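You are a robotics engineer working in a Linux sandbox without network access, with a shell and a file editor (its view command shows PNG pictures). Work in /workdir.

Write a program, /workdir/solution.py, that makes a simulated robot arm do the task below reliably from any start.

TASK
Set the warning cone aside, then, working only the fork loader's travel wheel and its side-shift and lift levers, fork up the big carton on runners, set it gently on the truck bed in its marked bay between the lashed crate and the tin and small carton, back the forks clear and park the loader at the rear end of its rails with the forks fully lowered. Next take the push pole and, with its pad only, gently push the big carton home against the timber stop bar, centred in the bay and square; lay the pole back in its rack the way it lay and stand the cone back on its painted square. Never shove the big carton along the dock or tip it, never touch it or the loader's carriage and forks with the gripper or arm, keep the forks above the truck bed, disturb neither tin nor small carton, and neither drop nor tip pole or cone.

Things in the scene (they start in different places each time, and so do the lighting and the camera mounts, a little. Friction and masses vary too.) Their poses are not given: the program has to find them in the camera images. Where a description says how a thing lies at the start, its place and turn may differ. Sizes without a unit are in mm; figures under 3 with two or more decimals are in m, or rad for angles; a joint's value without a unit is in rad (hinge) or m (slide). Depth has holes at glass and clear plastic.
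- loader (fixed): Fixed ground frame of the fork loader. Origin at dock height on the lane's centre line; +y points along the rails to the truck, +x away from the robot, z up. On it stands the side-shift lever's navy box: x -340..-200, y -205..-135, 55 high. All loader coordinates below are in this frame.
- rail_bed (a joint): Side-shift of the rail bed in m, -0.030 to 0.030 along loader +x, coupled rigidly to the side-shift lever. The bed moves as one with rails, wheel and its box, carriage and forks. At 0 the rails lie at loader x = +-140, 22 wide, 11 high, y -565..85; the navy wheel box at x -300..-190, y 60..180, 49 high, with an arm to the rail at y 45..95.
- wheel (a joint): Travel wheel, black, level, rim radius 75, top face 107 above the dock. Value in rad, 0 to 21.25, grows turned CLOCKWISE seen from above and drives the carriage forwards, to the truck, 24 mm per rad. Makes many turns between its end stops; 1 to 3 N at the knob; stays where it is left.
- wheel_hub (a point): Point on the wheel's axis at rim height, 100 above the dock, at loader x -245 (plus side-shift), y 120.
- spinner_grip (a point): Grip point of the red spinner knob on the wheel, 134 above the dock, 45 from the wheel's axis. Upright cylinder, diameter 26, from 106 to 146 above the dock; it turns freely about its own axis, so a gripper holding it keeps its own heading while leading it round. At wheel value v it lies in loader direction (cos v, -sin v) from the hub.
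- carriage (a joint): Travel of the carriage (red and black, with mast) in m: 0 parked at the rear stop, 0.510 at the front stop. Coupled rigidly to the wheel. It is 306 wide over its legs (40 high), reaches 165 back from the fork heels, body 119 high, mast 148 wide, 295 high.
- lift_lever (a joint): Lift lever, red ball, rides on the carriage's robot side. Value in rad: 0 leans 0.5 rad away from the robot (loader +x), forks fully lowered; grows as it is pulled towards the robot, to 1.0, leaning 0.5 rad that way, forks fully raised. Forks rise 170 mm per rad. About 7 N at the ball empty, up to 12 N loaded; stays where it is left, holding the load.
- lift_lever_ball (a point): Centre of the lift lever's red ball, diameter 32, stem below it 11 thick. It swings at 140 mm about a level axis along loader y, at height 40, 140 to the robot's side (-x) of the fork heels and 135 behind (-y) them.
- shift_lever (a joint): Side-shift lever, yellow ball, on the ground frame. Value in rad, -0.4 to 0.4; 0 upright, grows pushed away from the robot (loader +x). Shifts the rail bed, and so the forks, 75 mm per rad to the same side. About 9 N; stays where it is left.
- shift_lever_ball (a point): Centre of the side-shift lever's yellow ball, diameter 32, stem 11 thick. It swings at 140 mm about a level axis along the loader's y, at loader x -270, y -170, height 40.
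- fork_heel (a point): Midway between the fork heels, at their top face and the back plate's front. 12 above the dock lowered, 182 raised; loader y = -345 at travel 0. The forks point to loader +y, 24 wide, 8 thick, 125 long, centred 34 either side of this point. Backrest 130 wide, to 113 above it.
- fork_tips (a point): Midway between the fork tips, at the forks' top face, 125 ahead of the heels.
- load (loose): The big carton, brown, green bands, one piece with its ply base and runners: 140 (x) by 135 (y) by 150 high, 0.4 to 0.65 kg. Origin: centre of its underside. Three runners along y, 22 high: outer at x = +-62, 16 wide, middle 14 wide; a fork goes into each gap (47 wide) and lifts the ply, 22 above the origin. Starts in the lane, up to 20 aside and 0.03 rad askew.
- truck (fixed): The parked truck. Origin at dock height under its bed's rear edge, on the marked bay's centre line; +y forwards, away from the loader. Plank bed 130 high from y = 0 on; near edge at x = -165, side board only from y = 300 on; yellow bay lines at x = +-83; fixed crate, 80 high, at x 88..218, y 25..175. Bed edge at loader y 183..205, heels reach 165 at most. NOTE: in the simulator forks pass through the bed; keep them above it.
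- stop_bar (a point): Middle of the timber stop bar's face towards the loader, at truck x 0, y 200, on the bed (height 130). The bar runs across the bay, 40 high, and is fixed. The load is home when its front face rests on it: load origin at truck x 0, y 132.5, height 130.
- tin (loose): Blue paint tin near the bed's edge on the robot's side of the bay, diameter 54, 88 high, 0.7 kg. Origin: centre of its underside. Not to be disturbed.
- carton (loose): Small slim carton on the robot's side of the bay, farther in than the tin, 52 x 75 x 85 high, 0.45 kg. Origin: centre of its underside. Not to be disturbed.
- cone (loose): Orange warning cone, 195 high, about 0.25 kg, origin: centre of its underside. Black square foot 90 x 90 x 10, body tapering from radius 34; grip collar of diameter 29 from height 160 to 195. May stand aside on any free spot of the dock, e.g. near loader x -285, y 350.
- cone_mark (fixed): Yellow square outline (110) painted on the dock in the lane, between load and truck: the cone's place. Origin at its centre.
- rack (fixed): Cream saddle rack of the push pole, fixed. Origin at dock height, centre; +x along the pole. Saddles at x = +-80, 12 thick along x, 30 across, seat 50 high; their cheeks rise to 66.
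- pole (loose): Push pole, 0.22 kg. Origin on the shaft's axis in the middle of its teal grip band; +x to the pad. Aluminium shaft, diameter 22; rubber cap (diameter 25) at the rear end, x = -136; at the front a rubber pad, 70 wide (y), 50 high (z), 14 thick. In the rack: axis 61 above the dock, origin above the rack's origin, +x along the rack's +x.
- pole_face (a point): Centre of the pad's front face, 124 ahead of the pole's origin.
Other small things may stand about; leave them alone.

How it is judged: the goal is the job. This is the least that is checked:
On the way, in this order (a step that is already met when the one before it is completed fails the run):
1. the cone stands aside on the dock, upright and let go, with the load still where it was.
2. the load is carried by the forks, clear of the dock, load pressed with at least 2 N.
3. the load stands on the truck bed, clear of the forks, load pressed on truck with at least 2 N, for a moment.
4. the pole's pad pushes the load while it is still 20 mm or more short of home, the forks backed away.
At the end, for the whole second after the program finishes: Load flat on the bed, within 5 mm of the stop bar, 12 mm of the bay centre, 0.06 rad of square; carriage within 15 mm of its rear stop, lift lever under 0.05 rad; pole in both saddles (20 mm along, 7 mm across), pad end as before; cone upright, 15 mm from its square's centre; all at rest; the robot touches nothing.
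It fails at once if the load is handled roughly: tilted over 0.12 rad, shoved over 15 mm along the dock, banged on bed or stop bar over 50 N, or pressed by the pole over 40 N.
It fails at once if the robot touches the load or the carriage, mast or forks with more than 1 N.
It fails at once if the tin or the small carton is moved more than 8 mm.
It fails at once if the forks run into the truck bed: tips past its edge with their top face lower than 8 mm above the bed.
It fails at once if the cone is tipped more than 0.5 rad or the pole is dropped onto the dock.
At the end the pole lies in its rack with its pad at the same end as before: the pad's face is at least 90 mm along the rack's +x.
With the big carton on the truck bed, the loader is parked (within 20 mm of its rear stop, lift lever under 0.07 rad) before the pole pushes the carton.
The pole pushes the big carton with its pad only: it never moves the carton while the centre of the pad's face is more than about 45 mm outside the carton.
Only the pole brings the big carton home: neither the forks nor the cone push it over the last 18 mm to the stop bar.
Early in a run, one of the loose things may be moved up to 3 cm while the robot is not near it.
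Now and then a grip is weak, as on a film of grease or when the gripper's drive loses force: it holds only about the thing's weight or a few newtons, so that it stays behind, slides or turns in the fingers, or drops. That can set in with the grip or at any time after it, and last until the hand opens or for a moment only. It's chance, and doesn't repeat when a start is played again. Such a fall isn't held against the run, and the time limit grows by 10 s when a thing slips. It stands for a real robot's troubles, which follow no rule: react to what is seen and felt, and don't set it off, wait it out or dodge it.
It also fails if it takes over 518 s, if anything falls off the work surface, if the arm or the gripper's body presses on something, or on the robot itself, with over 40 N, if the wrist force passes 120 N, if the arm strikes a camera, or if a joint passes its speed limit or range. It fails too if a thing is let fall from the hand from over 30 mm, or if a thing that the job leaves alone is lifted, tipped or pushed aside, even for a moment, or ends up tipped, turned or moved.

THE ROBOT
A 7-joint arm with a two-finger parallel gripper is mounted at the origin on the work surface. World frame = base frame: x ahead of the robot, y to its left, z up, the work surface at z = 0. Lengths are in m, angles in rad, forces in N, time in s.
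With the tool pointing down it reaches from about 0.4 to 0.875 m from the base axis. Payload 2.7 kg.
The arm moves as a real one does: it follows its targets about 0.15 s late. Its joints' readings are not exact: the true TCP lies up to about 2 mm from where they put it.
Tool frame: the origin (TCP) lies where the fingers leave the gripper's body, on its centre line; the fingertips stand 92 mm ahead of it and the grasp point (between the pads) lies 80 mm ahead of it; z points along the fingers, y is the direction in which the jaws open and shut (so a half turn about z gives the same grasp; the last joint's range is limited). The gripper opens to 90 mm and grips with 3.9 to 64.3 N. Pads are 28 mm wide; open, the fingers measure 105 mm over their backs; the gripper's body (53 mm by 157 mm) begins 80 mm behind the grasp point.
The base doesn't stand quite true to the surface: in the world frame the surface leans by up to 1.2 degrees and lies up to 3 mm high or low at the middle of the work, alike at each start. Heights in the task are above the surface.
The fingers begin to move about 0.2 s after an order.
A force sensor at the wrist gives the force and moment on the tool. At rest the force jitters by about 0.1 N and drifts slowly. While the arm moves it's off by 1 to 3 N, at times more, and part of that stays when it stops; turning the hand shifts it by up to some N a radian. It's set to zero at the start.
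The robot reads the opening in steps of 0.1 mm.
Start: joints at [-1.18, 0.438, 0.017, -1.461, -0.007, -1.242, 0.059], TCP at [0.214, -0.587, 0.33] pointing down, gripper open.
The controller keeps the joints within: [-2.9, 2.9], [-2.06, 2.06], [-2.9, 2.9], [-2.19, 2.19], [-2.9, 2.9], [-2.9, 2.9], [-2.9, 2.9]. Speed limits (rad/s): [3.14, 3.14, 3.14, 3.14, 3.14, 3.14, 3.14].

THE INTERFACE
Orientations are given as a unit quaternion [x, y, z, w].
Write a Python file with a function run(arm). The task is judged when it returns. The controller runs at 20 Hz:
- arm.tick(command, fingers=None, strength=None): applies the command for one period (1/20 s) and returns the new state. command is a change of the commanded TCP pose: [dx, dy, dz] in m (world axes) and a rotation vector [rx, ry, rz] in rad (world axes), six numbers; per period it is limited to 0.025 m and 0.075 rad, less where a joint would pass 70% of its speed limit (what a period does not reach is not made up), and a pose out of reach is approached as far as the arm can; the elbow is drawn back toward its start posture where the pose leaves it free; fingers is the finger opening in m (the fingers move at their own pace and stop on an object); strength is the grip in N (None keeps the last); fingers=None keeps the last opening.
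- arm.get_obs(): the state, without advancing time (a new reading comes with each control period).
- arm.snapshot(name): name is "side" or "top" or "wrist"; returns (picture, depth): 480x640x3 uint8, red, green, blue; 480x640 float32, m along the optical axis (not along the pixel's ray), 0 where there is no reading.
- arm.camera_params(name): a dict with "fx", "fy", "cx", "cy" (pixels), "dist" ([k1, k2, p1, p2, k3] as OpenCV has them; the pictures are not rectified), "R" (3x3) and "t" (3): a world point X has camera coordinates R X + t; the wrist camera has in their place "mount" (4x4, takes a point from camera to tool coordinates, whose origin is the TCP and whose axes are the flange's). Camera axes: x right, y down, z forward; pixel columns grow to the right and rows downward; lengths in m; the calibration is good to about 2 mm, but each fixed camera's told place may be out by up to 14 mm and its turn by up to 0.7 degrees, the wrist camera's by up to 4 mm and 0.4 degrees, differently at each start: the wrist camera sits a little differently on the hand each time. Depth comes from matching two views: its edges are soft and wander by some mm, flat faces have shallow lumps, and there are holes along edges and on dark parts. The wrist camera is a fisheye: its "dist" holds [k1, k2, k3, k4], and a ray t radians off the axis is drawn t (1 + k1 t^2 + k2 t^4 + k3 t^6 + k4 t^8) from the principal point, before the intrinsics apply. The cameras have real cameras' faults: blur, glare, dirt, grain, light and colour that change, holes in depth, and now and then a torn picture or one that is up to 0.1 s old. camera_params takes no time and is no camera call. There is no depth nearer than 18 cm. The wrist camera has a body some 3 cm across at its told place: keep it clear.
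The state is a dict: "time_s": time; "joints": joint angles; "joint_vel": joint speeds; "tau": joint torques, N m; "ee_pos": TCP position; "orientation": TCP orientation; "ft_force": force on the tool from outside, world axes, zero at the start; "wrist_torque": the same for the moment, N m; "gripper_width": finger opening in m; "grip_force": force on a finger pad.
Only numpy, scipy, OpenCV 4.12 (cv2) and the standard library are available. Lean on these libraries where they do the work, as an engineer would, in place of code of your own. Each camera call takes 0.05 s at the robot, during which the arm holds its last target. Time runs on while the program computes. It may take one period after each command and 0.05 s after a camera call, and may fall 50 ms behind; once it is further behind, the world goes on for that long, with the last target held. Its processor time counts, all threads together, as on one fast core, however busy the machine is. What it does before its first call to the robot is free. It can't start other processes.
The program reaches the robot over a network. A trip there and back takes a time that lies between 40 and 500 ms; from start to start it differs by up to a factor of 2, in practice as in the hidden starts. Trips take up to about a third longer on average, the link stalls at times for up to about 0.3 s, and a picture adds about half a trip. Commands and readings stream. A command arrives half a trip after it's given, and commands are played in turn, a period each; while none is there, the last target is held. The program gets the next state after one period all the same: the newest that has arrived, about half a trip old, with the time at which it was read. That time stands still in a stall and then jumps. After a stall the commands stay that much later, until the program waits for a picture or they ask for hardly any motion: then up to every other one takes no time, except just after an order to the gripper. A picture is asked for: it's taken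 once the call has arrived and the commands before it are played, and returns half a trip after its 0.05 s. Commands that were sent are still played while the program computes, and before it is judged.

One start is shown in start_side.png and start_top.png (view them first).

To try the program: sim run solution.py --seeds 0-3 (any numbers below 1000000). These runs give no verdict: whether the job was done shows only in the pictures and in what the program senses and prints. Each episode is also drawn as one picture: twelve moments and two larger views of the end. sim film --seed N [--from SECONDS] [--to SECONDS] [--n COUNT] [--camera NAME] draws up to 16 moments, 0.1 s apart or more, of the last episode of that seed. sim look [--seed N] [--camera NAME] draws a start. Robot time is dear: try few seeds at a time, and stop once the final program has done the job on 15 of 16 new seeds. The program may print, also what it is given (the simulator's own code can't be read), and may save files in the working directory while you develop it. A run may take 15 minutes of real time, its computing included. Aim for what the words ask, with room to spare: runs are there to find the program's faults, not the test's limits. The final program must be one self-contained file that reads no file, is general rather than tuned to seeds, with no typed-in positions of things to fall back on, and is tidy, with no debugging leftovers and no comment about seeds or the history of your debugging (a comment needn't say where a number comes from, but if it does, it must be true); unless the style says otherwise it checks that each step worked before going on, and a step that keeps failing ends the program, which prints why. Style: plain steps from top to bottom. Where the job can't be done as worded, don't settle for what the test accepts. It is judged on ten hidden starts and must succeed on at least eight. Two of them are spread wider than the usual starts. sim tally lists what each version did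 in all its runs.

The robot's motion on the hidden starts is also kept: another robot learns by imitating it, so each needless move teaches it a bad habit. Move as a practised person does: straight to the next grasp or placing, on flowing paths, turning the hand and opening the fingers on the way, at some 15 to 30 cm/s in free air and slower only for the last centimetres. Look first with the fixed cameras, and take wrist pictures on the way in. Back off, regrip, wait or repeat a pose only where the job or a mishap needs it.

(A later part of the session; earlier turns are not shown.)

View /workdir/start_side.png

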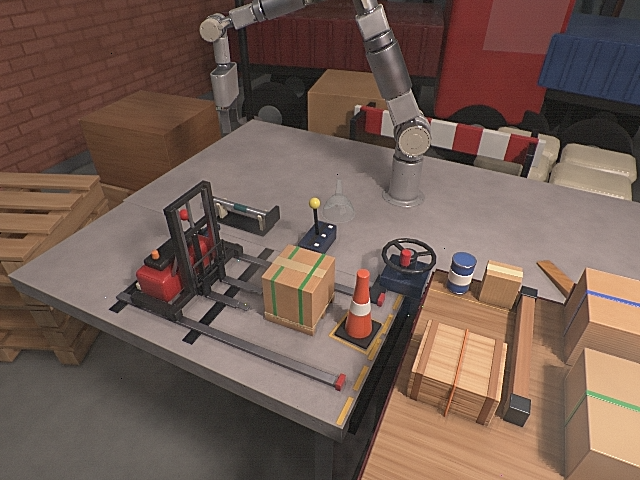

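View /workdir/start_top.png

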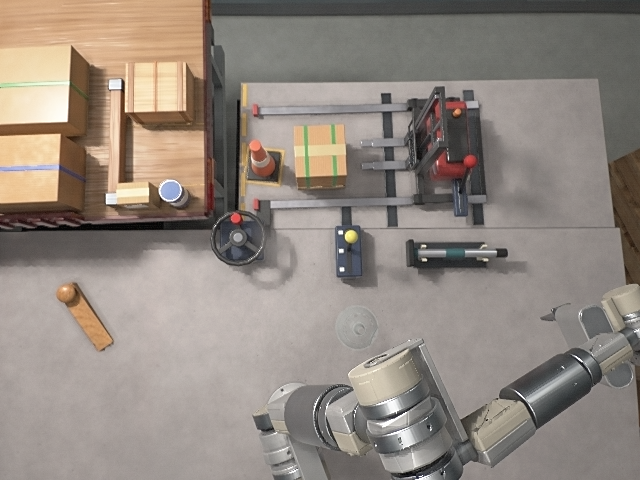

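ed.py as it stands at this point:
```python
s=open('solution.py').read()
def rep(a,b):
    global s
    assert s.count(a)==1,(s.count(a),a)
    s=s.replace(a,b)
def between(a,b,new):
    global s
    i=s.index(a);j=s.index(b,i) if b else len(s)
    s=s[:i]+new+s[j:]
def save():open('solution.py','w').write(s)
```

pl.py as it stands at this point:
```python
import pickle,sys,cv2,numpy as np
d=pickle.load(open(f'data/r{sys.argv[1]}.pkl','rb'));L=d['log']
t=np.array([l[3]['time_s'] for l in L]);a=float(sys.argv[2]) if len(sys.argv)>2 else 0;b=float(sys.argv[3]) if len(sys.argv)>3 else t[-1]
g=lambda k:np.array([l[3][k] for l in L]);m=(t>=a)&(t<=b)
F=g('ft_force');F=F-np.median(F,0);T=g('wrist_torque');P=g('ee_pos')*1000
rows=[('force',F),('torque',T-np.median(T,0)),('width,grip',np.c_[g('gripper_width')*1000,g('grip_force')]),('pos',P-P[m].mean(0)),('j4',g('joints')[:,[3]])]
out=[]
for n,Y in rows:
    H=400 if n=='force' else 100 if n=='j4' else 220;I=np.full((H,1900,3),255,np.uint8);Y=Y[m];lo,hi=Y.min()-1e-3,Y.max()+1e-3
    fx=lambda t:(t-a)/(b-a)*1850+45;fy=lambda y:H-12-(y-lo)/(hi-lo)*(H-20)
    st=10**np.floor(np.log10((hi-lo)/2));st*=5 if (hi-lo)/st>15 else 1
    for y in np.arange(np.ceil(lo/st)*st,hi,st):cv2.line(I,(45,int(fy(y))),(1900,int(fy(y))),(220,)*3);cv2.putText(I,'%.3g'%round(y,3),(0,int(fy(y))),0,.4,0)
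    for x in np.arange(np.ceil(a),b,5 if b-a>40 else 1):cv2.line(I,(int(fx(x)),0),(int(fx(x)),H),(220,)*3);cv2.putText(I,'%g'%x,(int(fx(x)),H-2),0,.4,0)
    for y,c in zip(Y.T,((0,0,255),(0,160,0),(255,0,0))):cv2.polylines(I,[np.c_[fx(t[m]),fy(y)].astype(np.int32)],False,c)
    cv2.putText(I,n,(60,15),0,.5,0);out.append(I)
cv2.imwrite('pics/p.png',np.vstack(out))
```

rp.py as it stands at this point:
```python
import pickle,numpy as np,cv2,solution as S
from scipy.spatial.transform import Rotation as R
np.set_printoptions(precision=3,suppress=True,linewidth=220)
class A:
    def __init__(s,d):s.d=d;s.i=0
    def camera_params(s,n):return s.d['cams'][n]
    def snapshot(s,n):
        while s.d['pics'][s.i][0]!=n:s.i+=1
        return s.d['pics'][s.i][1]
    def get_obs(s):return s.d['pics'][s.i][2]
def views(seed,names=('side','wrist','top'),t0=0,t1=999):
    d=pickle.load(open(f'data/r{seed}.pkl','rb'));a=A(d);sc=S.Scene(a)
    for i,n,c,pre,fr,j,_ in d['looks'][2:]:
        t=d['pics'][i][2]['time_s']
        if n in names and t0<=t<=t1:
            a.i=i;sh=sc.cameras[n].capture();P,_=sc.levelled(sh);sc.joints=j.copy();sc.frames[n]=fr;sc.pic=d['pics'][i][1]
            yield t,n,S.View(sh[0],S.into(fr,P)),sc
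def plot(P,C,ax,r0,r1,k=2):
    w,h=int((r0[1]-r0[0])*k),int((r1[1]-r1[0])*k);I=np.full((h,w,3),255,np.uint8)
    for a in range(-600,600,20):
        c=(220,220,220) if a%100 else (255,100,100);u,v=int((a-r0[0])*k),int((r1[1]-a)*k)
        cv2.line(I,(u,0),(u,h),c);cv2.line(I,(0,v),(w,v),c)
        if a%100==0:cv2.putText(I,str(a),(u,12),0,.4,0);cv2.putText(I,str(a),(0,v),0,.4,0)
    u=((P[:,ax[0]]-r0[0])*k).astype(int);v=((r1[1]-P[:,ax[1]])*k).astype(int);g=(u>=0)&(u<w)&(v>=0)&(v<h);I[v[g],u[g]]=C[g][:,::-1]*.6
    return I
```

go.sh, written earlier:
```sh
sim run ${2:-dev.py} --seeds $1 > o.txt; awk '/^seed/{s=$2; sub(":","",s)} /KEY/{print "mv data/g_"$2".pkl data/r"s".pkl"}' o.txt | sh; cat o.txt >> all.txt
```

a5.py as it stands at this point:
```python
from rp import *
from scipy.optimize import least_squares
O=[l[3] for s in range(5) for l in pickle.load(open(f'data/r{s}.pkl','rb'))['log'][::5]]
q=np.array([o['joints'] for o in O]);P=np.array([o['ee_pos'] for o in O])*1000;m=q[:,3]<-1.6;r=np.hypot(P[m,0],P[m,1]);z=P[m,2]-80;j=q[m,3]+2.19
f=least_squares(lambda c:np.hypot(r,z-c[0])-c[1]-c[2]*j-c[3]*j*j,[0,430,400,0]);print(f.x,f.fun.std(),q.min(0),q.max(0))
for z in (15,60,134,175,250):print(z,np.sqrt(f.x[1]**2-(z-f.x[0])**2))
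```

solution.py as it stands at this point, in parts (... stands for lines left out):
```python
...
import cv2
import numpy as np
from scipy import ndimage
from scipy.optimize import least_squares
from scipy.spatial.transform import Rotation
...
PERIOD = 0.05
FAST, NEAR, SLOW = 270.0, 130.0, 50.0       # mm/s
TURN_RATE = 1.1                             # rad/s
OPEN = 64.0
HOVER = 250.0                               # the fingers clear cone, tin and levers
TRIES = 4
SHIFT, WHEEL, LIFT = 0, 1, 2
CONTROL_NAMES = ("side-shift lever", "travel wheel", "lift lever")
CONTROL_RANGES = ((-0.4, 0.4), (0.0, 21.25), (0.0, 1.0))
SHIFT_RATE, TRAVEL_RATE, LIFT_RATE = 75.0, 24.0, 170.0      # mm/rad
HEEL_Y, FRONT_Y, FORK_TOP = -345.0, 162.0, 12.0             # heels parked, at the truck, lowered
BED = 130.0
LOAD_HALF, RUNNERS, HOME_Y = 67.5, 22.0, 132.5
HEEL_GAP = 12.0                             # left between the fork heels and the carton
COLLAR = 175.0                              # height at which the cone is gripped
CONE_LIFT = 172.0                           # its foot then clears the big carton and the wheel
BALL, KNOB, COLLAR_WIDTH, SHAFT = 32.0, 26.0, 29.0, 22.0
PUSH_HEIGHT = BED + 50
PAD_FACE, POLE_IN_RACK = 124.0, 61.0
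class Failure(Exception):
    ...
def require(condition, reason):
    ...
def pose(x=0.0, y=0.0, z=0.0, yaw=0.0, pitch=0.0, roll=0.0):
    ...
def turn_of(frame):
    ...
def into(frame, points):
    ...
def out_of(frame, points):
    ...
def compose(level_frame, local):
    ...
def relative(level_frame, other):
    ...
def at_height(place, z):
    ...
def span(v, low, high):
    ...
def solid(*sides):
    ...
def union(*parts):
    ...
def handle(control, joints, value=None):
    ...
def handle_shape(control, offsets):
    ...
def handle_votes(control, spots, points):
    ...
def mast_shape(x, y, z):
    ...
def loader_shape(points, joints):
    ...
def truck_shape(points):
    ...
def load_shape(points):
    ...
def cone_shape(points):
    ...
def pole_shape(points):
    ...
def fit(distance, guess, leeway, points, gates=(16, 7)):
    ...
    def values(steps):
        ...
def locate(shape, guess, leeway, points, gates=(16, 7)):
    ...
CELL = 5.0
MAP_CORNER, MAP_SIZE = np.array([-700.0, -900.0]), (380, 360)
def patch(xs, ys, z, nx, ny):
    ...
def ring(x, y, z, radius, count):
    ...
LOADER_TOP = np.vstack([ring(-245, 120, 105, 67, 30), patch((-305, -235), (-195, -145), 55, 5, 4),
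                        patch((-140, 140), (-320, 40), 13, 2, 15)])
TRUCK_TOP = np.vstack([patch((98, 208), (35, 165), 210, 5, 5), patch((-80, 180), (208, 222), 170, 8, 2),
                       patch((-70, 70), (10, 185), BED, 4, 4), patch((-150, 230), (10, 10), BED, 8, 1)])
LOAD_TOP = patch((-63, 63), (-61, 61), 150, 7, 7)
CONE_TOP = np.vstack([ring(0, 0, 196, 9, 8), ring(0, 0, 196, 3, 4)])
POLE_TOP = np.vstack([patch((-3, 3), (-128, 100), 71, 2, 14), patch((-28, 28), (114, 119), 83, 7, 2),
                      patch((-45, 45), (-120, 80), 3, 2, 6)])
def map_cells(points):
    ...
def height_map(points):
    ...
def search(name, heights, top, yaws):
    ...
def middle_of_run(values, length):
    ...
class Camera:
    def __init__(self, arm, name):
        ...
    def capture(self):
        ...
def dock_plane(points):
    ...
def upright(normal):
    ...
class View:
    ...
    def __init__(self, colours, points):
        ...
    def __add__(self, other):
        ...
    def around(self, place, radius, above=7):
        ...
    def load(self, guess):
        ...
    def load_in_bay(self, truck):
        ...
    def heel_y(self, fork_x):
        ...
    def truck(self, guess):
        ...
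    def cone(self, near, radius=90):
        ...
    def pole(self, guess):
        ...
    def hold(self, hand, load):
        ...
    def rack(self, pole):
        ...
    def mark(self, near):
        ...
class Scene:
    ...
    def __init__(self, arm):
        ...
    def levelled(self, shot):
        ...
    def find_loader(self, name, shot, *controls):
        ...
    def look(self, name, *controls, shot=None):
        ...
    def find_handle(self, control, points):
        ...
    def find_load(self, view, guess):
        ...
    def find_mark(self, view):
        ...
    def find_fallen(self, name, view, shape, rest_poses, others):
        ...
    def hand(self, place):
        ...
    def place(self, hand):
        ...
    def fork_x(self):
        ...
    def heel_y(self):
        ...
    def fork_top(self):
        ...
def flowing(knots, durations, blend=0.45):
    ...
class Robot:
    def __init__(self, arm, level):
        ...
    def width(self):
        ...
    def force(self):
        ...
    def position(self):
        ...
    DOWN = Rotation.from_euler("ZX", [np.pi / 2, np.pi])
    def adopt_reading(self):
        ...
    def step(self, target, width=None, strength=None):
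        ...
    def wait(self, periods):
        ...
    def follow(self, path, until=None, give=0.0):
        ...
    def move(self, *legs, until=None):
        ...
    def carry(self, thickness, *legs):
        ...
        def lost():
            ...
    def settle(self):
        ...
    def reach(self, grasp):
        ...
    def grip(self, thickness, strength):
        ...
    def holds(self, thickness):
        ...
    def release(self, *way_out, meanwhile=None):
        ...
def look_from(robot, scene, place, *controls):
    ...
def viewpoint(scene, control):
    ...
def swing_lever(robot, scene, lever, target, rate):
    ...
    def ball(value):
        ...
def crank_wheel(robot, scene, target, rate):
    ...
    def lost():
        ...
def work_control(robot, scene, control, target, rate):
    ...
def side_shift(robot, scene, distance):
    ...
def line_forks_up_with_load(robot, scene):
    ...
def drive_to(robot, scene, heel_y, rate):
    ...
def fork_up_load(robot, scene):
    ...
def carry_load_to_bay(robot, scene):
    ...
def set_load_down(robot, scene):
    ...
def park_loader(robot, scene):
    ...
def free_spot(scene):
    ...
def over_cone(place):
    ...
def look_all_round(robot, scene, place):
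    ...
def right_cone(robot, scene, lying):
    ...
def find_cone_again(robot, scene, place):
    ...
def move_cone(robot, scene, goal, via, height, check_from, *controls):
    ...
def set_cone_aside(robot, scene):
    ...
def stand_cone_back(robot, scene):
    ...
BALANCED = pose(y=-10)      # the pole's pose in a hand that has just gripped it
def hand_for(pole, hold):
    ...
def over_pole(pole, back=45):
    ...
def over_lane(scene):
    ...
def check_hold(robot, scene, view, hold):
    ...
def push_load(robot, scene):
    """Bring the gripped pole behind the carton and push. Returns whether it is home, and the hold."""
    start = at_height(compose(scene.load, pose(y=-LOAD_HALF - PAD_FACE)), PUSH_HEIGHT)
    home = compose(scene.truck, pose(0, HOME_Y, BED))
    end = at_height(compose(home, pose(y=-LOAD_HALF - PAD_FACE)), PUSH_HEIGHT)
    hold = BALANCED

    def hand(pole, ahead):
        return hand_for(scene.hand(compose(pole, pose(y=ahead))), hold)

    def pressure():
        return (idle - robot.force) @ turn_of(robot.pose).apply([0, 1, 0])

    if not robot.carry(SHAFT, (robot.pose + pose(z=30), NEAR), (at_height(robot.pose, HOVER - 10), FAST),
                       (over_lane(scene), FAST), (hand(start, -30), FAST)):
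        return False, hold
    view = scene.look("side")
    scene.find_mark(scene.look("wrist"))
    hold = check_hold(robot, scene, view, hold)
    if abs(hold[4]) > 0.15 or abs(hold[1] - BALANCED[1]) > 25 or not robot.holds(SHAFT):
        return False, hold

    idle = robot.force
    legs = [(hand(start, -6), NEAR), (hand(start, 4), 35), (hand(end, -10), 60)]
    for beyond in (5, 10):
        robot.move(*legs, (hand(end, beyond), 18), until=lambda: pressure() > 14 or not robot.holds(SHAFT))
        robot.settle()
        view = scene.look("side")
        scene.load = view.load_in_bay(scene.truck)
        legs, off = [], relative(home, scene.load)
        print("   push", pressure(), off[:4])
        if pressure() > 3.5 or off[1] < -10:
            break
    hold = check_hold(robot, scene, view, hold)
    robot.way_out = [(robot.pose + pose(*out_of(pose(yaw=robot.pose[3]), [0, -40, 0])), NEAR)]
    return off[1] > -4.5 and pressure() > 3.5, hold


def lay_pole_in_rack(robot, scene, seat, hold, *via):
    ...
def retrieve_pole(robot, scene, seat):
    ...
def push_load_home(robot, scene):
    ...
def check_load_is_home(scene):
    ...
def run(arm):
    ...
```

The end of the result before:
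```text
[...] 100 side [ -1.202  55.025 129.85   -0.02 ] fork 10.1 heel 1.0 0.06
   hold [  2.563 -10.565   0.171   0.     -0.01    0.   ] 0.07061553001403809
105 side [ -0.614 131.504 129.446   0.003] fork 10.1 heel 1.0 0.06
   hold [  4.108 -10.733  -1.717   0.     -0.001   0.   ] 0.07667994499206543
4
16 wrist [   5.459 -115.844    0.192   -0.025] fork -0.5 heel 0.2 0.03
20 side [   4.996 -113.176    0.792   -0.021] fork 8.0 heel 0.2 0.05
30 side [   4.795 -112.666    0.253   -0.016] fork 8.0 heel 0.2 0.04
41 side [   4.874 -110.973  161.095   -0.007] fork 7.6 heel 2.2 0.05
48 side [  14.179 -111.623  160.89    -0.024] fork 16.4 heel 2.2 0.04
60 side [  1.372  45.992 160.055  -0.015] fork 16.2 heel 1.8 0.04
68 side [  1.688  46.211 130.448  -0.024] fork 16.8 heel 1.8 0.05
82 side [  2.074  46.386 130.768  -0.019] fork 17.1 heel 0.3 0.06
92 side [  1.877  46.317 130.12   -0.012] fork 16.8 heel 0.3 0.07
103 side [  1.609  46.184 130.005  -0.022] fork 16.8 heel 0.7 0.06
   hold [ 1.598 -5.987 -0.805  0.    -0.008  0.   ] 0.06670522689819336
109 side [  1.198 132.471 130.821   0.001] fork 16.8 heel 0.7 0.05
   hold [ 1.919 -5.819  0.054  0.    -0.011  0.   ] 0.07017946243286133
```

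```bash
cd /workdir; cat > e3.py <<'E'
from ed import *
rep("for beyond in (5, 10):","for beyond in (6, 11):")
rep("if pressure() > 3.5 or off[1] < -10:","if pressure() > 4.5 or off[1] < -10:")
rep("return off[1] > -4.5 and pressure() > 3.5, hold","return off[1] > -7 and pressure() > 4.5, hold")
save()
E
python3 e3.py; time sh go.sh 5-8; grep -v ' look ' o.txt; python3 pl.py 5; cp $(ls -t pics/film*_5.png | head -1) pics/f.png
```

View /workdir/pics/p.png

View /workdir/pics/f.png

```text
seed 5: ran (130.98 s, 1.43 s of it while the program computed)
  peaks (forces smoothed over 0.04 s; joint_speed as a share of its limit): {'wrist_N': 29.45, 'joint_speed': 0.24}
  printed:
    6.8    truck [-13.248 205.15    0.     -0.014] [-13.884 204.099   0.     -0.019]
    6.8    room 90.13878188659973 [-300.  -40.    0.]
    15.7    cone [-293.408  -36.425] [-300.  -40.]
    15.7    load [ -17.731 -116.426    0.307   -0.03 ] -31.03284431817292
    17.9    touched [-4.352  0.538  1.879] [-1.784  0.291  1.291]
    20.0    lever 0 -0.23641057295703288 -0.2159319711748266
    21.1    lever 0 -0.23641057295703288 -0.23831931319578525
    22.1    load [ -19.869 -113.948   -0.246   -0.04 ] -0.7590606688384902
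    31.1    circle [-0.717 -0.461 44.998] 0.09396054531663285 6.314662252504465 6.190992817813826
    32.2    heel -193.44810593989286 -196.41617237246817 -197.0
    38.6    touched [ 1.914 -0.046  0.4  ] [ 1.348 -0.089  0.434]
    41.8    lever 2 1.0 1.0070032308135182
    42.8    load [ -20.189 -111.748  160.93    -0.034] on forks -0.6571756418218513 17.168478451793135
    42.8    load [ -20.189 -111.748  160.93    -0.034] 7.551632969223828
    47.5    touched [0.068 0.021 1.933] [-0.083  0.024  1.933]
    48.9    lever 0 -0.15973128506747428 -0.15716198591713193
    49.9    load [ -14.392 -111.835  161.031   -0.044] 1.755125255900559
    62.2    circle [-1.527 -0.299 45.064] 0.5259039823383389 21.125 21.00744193084165
    63.3    heel 162.0 159.17860634019962 159.0
    63.3    load on truck [  1.246  34.827 160.588  -0.015]
    67.9    touched [0.804 1.7   2.349] [0.517 1.699 2.267]
    70.2    lever 2 0.7852941176470588 0.7921486757555386
    73.2    load on truck [  1.478  35.159 130.633  -0.018] forks 147.55789653517957
    84.6    circle [-0.31   0.148 44.93 ] 0.24315006624953792 0.0625 0.08465529289834958
    85.8    heel -343.5 -342.9682729704396 -343.0
    85.8    load on truck [  1.626  35.26  130.716  -0.017]
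    92.3    touched [ 1.464  0.027 -0.414] [ 0.982  0.118 -0.336]
    94.6    lever 2 0.0 9.779360129402725e-05
    98.5    pole [-269.7   -485.901   60.634   -0.136    0.001    0.006] rack [-269.835 -486.892   61.      -0.136    0.       0.   ]
    106.3    hold [-1.464 -4.331  1.385  0.     0.     0.   ]
    111.1    push 12.055621844620127 [-0.634  0.131  0.591  0.003]
    111.2    hold [ 2.797 -5.351 -0.738  0.     0.007  0.   ]
    118.6    pole [-0.43  -0.647 -0.487 -0.005  0.004 -0.003]
    118.6    mark 0.31955423951148987 [ 0.621 61.411  0.    -0.135  0.     0.   ]
    129.4    cone [ 5.151 55.623] [ 0.621 61.411]
    129.4 The job is done.
    KEY 13658
seed 6: ran (115.29 s, 1.61 s of it while the program computed)
  peaks (forces smoothed over 0.04 s; joint_speed as a share of its limit): {'wrist_N': 29.42, 'joint_speed': 0.23}
  printed:
    6.1    truck [  4.024 186.84    0.      0.018] [  4.94  183.815   0.      0.013]
    6.1    room 90.13878188659973 [-300.  -35.    0.]
    14.7    cone [-291.748  -32.42 ] [-300.  -35.]
    14.7    load [  21.228 -103.547   -0.123   -0.012] -0.6755855184525821
    23.2    circle [-4.028  1.284 44.965] 0.9315023839045079 6.748051869392666 6.773564657805944
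    24.1    heel -183.04675513457602 -182.43444821265734 -181.0
    29.8    touched [-0.735 -0.191  0.691] [-0.585 -0.194  0.691]
    32.5    lever 2 1.0 1.0020252462892123
    33.4    load [ 18.244 -98.944 159.408  -0.02 ] on forks -6.33353727305969 15.990717747734152
    33.4    load [ 18.244 -98.944 159.408  -0.02 ] -14.598071469741521
    37.5    touched [-0.085 -0.018  2.054] [-0.236 -0.016  2.054]
    39.0    lever 0 0.13305909197384594 0.14902436063228044
    39.8    load [  3.262 -97.47  159.733  -0.02 ] 0.38393089334959285
    51.0    circle [-0.945  0.04  45.11 ] 0.37411171706049967 21.125 21.099455421791927
    51.9    heel 162.0 161.3869301230062 161.0
    51.9    load on truck [  0.487  54.899 159.657  -0.024]
    56.1    touched [1.169 1.972 2.218] [1.018 1.975 2.218]
    58.2    lever 2 0.7852941176470588 0.7852654140553132
    60.9    load on truck [  0.18   54.629 129.724  -0.024] forks 145.71747376008128
    72.2    circle [-0.786  0.302 44.902] 0.2655136952106117 0.0625 0.04135898777472322
    73.2    heel -343.5 -344.00738429340663 -343.0
    73.2    load on truck [  0.152  54.756 129.891  -0.023]
    79.2    touched [ 1.055 -0.017 -0.193] [ 0.715 -0.011 -0.271]
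    81.3    lever 2 0.0 -0.0020584850732116022
    84.8    pole [-293.785 -496.697   60.292   -0.047    0.003   -0.005] rack [-293.738 -495.698   61.      -0.047    0.       0.   ]
    92.0    hold [-1.24  -6.059  0.726  0.    -0.001  0.   ]
    96.2    push 10.67130954367512 [-1.634  0.037 -0.019  0.013]
    96.3    hold [ 0.596 -9.03  -0.676  0.     0.007  0.   ]
    103.8    pole [-1.186  0.646 -0.736 -0.003  0.003 -0.   ]
    103.8    mark 0.4603079557418823 [ 4.118 58.251  0.     0.015  0.     0.   ]
    113.7    cone [ 7.024 56.83 ] [ 4.118 58.251]
    113.7 The job is done.
    KEY 76244
seed 7: ran (120.18 s, 1.72 s of it while the program computed)
  peaks (forces smoothed over 0.04 s; joint_speed as a share of its limit): {'wrist_N': 27.9, 'joint_speed': 0.23}
  printed:
    6.6    truck [  9.551 193.502   0.     -0.016] [  7.657 193.377   0.     -0.011]
    6.6    room 90.0 [-300.  -40.    0.]
    15.5    cone [-296.888  -38.171] [-300.  -40.]
    15.5    load [ -6.265 -91.751  -0.182   0.016] -0.5767630171275817
    24.3    circle [-1.594 -0.556 44.812] 0.1251641423287408 7.239534443313395 7.190848035546679
    25.3    heel -171.25117336047853 -172.4196471468797 -175.0
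    31.1    touched [-0.231 -0.101  0.411] [-0.08  -0.105  0.411]
    34.0    lever 2 1.0 0.996917116407204
    35.0    load [ -9.181 -86.341 160.982   0.016] on forks -2.243888940753366 18.578878157875238
    35.0    load [ -9.181 -86.341 160.982   0.016] 18.516314069748724
    39.4    touched [ 1.84  -0.024  2.051] [1.469 0.014 1.981]
    41.1    lever 0 0.15438974249209708 0.14771305788891093
    42.1    load [  9.272 -86.679 160.874   0.017] 0.06374858786841209
    53.4    circle [-2.079 -1.717 44.883] 0.14489679536884514 21.125 21.11944539332649
    54.4    heel 162.0 161.8666894398358 163.0
    54.4    load on truck [  1.161  51.18  161.421   0.029]
    58.9    touched [1.2   1.945 2.334] [0.842 1.991 2.283]
    61.2    lever 2 0.7852941176470588 0.7811285633420753
    64.0    load on truck [  1.518  51.32  131.682   0.037] forks 144.49192768837813
    75.3    circle [-0.748  0.303 44.883] 0.2339364181119816 0.0625 0.08871545942192825
    76.3    heel -343.5 -342.8708289738737 -345.0
    76.3    load on truck [  0.804  51.479 131.275   0.036]
    82.6    touched [ 0.341  0.004 -0.256] [ 0.492  0.001 -0.256]
    84.8    lever 2 0.0 -0.00523046448915665
    88.8    pole [-367.942 -430.07    60.391   -0.062    0.      -0.006] rack [-367.88  -429.072   61.      -0.062    0.       0.   ]
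    96.5    hold [-0.762 -9.025  1.799  0.    -0.001  0.   ]
    100.8    push 10.303609692625177 [1.431 1.498 1.376 0.011]
    101.0    hold [ 1.036 -7.191  1.282  0.    -0.011  0.   ]
    108.3    pole [-0.693 -0.316 -0.715 -0.003  0.003 -0.   ]
    108.3    mark 0.32839152216911316 [-12.467  59.712   0.     -0.135   0.      0.   ]
    118.5    cone [-9.838 58.137] [-12.467  59.712]
    118.5 The job is done.
    KEY 52636
seed 8: ran (122.55 s, 1.56 s of it while the program computed)
  peaks (forces smoothed over 0.04 s; joint_speed as a share of its limit): {'wrist_N': 28.96, 'joint_speed': 0.24}
  printed:
    6.5    truck [ -9.31  192.984   0.     -0.019] [-11.167 193.788   0.     -0.009]
    6.5    room 85.0 [-300.  -45.    0.]
    15.3    cone [-300.56  -40.55] [-300.  -45.]
    15.3    load [  17.91  -116.005   -0.414   -0.009] 18.391173512070957
    17.4    touched [0.348 0.257 2.308] [0.197 0.256 2.308]
    19.0    lever 0 0.23879950724040605 0.23904848579910054
    19.9    load [  15.108 -113.26     0.282   -0.018] -2.285927714426709
    28.5    circle [-1.121 -0.956 45.082] 0.10865551375812067 6.343342189744143 6.17596690752778
    29.4    heel -192.75978744614056 -196.77679421933328 -199.0
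    35.4    touched [ 0.566 -0.107  0.784] [ 0.717 -0.107  0.784]
    38.2    lever 2 1.0 0.9969733971589458
    39.1    load [  15.019 -111.071  161.204   -0.016] on forks -1.666471755731088 18.20608463296543
    39.1    load [  15.019 -111.071  161.204   -0.016] -24.47903283378555
    43.4    touched [0.232 0.028 2.008] [0.081 0.027 2.008]
    45.2    lever 0 -0.10390905713912657 -0.08934122370329137
    46.1    load [ -10.637 -111.838  160.921   -0.018] 1.1772805889294204
    57.7    circle [-0.905 -1.09  44.961] 0.20243282558431996 21.125 21.088042867810472
    58.6    heel 162.0 161.11302882745133 161.0
    58.6    load on truck [ -0.259  48.645 160.694  -0.002]
    63.0    touched [1.584 1.667 2.381] [1.329 1.578 2.349]
    65.2    lever 2 0.7852941176470588 0.7873736579020686
    67.9    load on truck [ -0.329  48.201 130.556   0.012] forks 145.931295044119
    78.9    circle [-0.672  0.121 44.872] 0.23303666134694825 0.0625 0.048009634922013315
    79.9    heel -343.5 -343.8477687618717 -345.0
    79.9    load on truck [  0.024  48.366 130.975   0.005]
    86.0    touched [ 0.678  0.062 -0.649] [ 0.527  0.062 -0.649]
    88.1    lever 2 0.0 -0.003990392917796348
    91.9    pole [-361.706 -427.85    60.309   -0.103    0.002    0.001] rack [-361.603 -426.856   61.      -0.103    0.       0.   ]
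    99.2    hold [ -0.887 -10.998  -1.45    0.     -0.037   0.   ]
    103.5    push 9.224975062002954 [ 0.329 -0.312  0.826 -0.004]
    103.6    hold [ 2.192 -8.649 -1.151  0.    -0.034  0.   ]
    110.7    pole [ 0.452 -0.995 -0.752 -0.008  0.003 -0.004]
    110.7    mark 0.3062845766544342 [17.739 59.236  0.    -0.085  0.     0.   ]
    121.0    cone [23.206 55.732] [17.739 59.236]
    121.0 The job is done.
    KEY 57854
seed 5 drawn, picture: /workdir/pics/film_24_5.png
seed 6 drawn, picture: /workdir/pics/film_24_6.png
seed 7 drawn, picture: /workdir/pics/film_24_7.png
seed 8 drawn, picture: /workdir/pics/film_24_8.png
4 run

real	1m47.030s
user	0m0.047s
sys	0m0.015s
```

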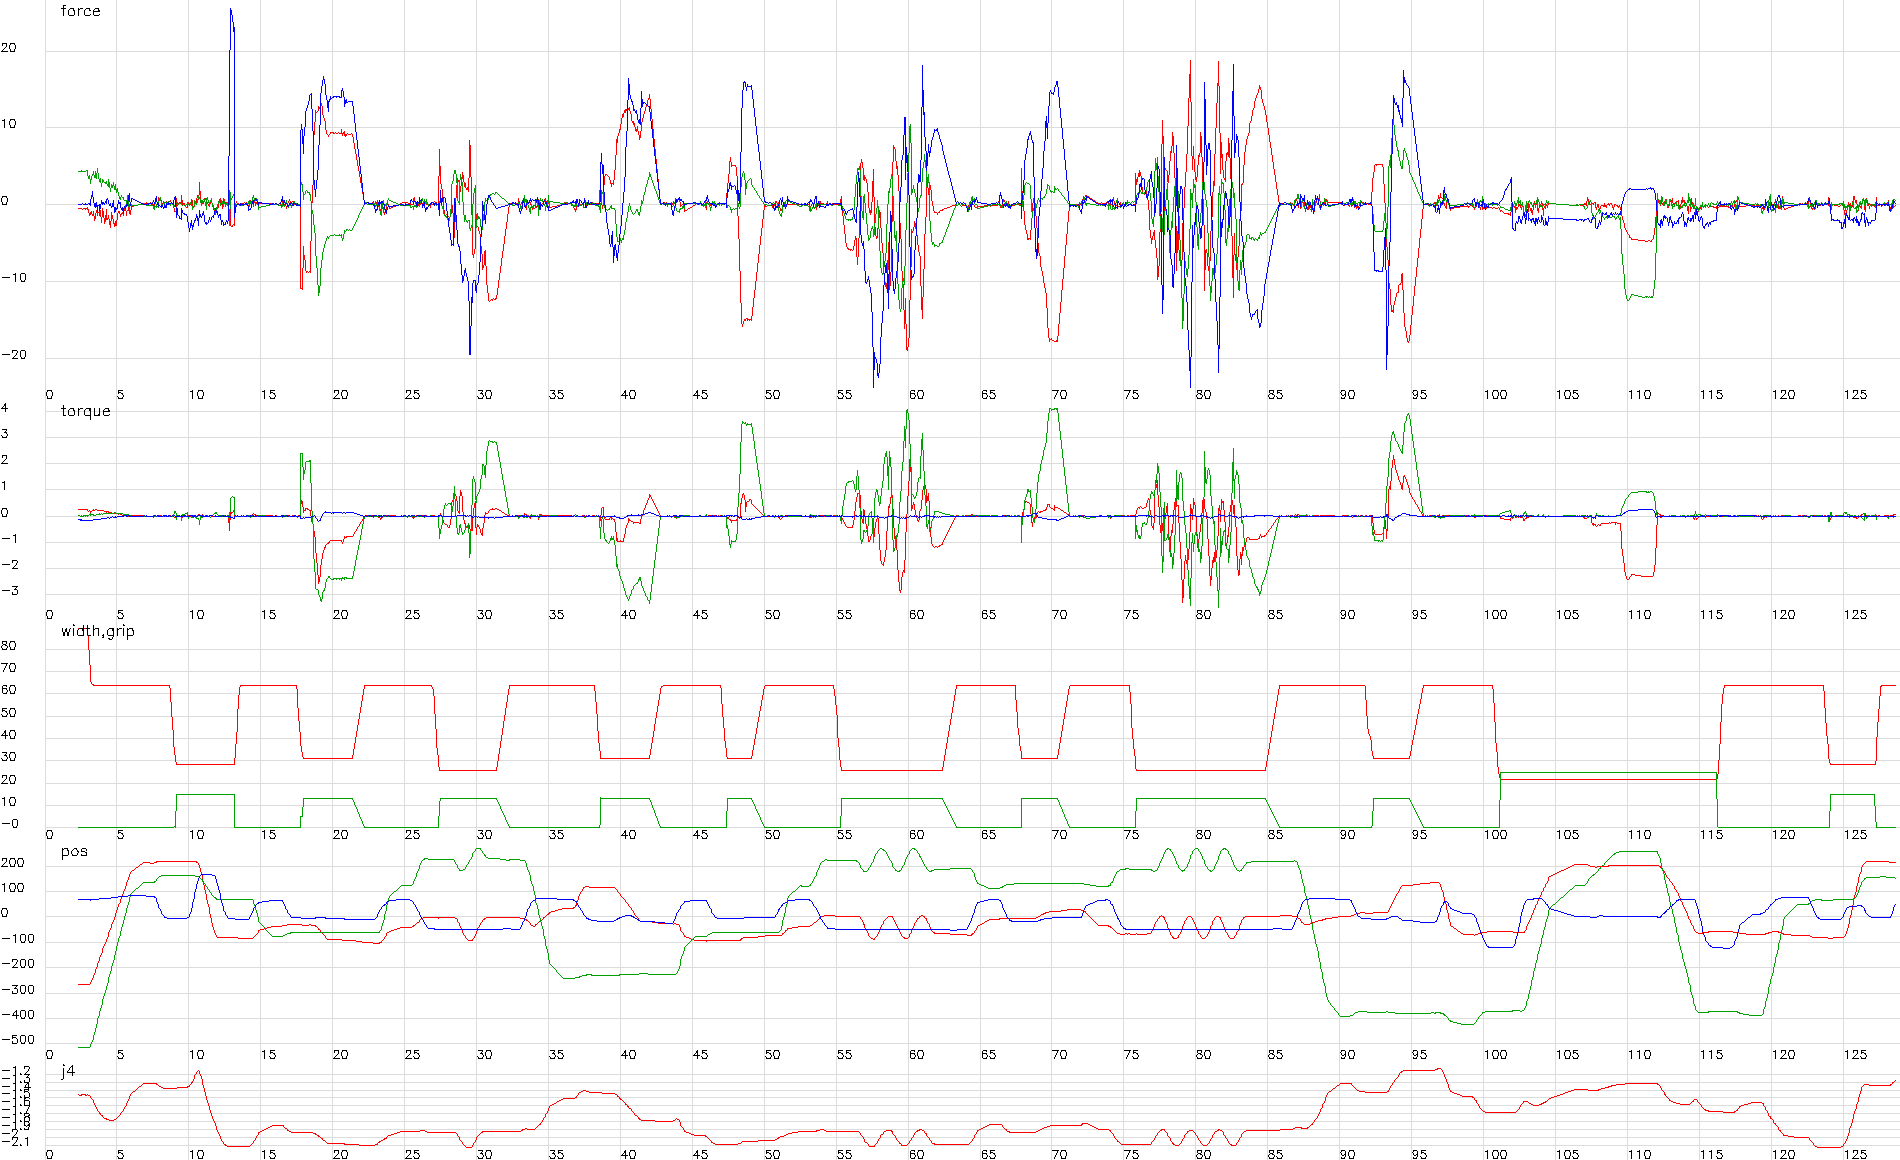

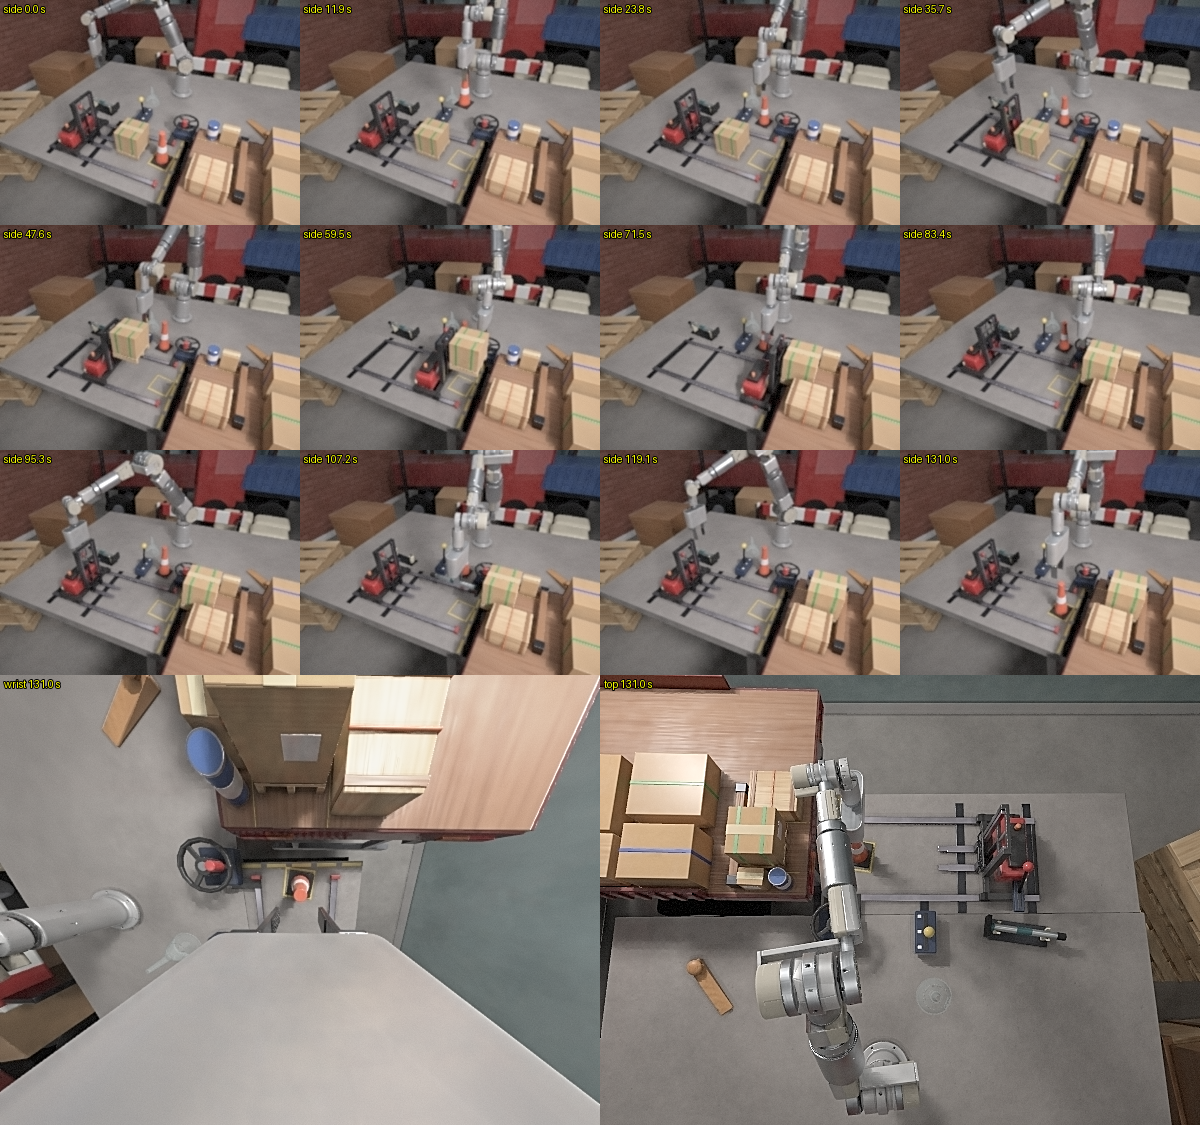

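```bash
cd /workdir; cat > a7.py <<'E'
from rp import *
import sys
from solution import solid,span,pose
def forks(p):
    x,y,z=p.T;return solid(span(abs(x),22,46),span(y,0,125),z-12)
def rails(p):
    x,y,z=p.T;return solid(span(abs(x),129,151),span(y,-565,40),z-11)
def cx(v,sc,c,y0,y1):
    P=v.points;m=(abs(P[:,0]-sc.fork_x-c)<25)&(P[:,1]>y0)&(P[:,1]<y1)&(P[:,2]>8)&(P[:,2]<18)
    return np.percentile(P[m,0],(8,92)).mean()-c if m.sum()>20 else np.nan
for s in range(1,9):
  print(s);rel=[]
  d=pickle.load(open(f'data/r{s}.pkl','rb'));sc0=S.Scene(A(d));print('  fixed load %.1f fork %.1f  aside %.1f'%(sc0.load[0],sc0.fork_x,sc0.load[0]-sc0.fork_x))
  for t,n,v,sc in views(s,t1=70):
    if n=='wrist' and 12<t<17:
        l=v.load(sc.load);P=S.into(l,v.points);top=P[(abs(P[:,2]-150)<5)&(abs(P[:,1])<50)&(abs(P[:,0])<90)]
        print('  wrist load %.1f fork %.1f  aside %.1f'%(l[0],sc.fork_x,l[0]-sc.fork_x),'direct',np.array([cx(v,sc,-140,-250,0),cx(v,sc,-34,-290,-230),cx(v,sc,34,-290,-230),cx(v,sc,140,-290,-230)])-sc.fork_x,np.percentile(top[:,0],(.5,99.7)))
    if n=='side':
        z=160 if sc.joints[2]>.9 else 0
        l=v.load(S.at_height(sc.load,z)) if sc.joints[1]<15 and not .5<sc.joints[2]<.9 else v.load(S.compose(sc.truck,S.pose(0,50,z or 130)))
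        m=S.locate(lambda p:S.mast_shape(*p.T),pose(sc.fork_x,sc.heel_y),pose(5,5),v.around(pose(0,sc.heel_y),120,130),(8,5))[0]
        rel.append((l[0]-sc.fork_x,l[0]-m[0]))
  print('  side on forks',np.array(rel).T.round(1).tolist())
E
OMP_NUM_THREADS=1 python3 a7.py; grep -A14 '^seed 6' o.txt | grep look
```

```text
1
  fixed load -8.1 fork -20.8  aside 12.7
  wrist load -6.2 fork -20.7  aside 14.5 direct [-0.099  0.074 -0.352  0.718] [-71.066  65.847]
  side on forks [[-2.0, -2.3, -1.3, -1.3, -3.1, -3.6], [-2.7, -3.1, -2.3, -1.8, -3.5, -4.0]]
2
  fixed load 3.3 fork 0.2  aside 3.1
  wrist load 5.2 fork 0.7  aside 4.5 direct [-0.149 -0.003  0.007  1.44 ] [-70.72   66.244]
  side on forks [[-2.9, -5.3, -5.2, -5.2, -5.1, -5.8], [-3.7, -6.5, -5.5, -5.7, -5.3, -6.4]]
3
  fixed load -18.2 fork -10.4  aside -7.8
  wrist load -15.1 fork -8.8  aside -6.2 direct [-0.558 -1.374 -1.95  -0.949] [-70.54   65.033]
  side on forks [[-2.7, -4.9, -4.1, -4.6, -4.2, -4.3], [-2.7, -5.6, -4.4, -4.6, -5.1, -4.9]]
4
  fixed load 4.7 fork 0.8  aside 3.9
  wrist load 5.5 fork -0.5  aside 5.9 direct [-0.225 -0.76  -0.24  -0.736] [-70.209  64.028]
  side on forks [[-3.0, -3.2, -2.7, -2.2, -2.7, -3.0], [-3.5, -4.0, -2.9, -3.5, -3.2, -3.3]]
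5
  fixed load -20.7 fork 11.2  aside -31.9
  wrist load -17.7 fork 13.3  aside -31.0 direct [-0.883 -1.177 -1.38  -0.111] [-70.436  66.335]
  side on forks [[-0.8, -1.6, -0.7, -1.0, -0.4], [-1.3, -1.7, -0.6, -1.1, -1.1]]
6
  fixed load 18.5 fork 20.3  aside -1.8
  wrist load 21.2 fork 21.9  aside -0.7 direct [-0.242 -0.837 -1.512 -1.891] [-70.351  64.802]
  wrist load 21.4 fork 21.9  aside -0.5 direct [-0.266    nan    nan    nan] [-70.551  65.463]
  side on forks [[-6.9, -6.3, -6.6, -6.1, -5.7], [-7.6, -7.1, -7.0, -6.3, -6.1]]
7
  fixed load -7.8 fork -6.4  aside -1.4
  wrist load -6.3 fork -5.7  aside -0.6 direct [ 0.267 -0.453 -1.009 -0.592] [-70.805  66.288]
  side on forks [[-2.7, -2.3, -2.1, -2.4, -2.5], [-2.9, -2.5, -2.7, -2.7, -3.0]]
8
  fixed load 15.1 fork -1.4  aside 16.6
  wrist load 17.9 fork -0.5  aside 18.4 direct [ 0.608 -0.743 -1.303 -1.291] [-70.906  63.303]
  side on forks [[-2.3, -2.5, -1.7, -2.3, -2.5, -2.9], [-3.2, -3.1, -2.3, -2.5, -2.6, -3.2]]
    1.6  look side (0, 1, 2) [692.395  17.709  -9.632  -0.012] [0.271 0.013 0.004] cpu 0.05
    1.7  look top () [690.128   9.427  -6.987   0.003] [0.271 0.013 0.004] cpu 0.04
    6.1  look wrist () [696.819   7.299  -8.721  -0.011] [0.271 0.013 0.004] cpu 0.05
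    14.7  look wrist (0,) [696.921   6.355  -7.048  -0.013] [0.292 0.013 0.004] cpu 0.06
    16.7  look wrist (1,) [694.579   7.017  -6.433  -0.014] [ 0.292 -0.025  0.004] cpu 0.08
    24.0  look side (0,) [692.395  17.709 -10.186  -0.012] [0.329 6.774 0.004] cpu 0.04
```

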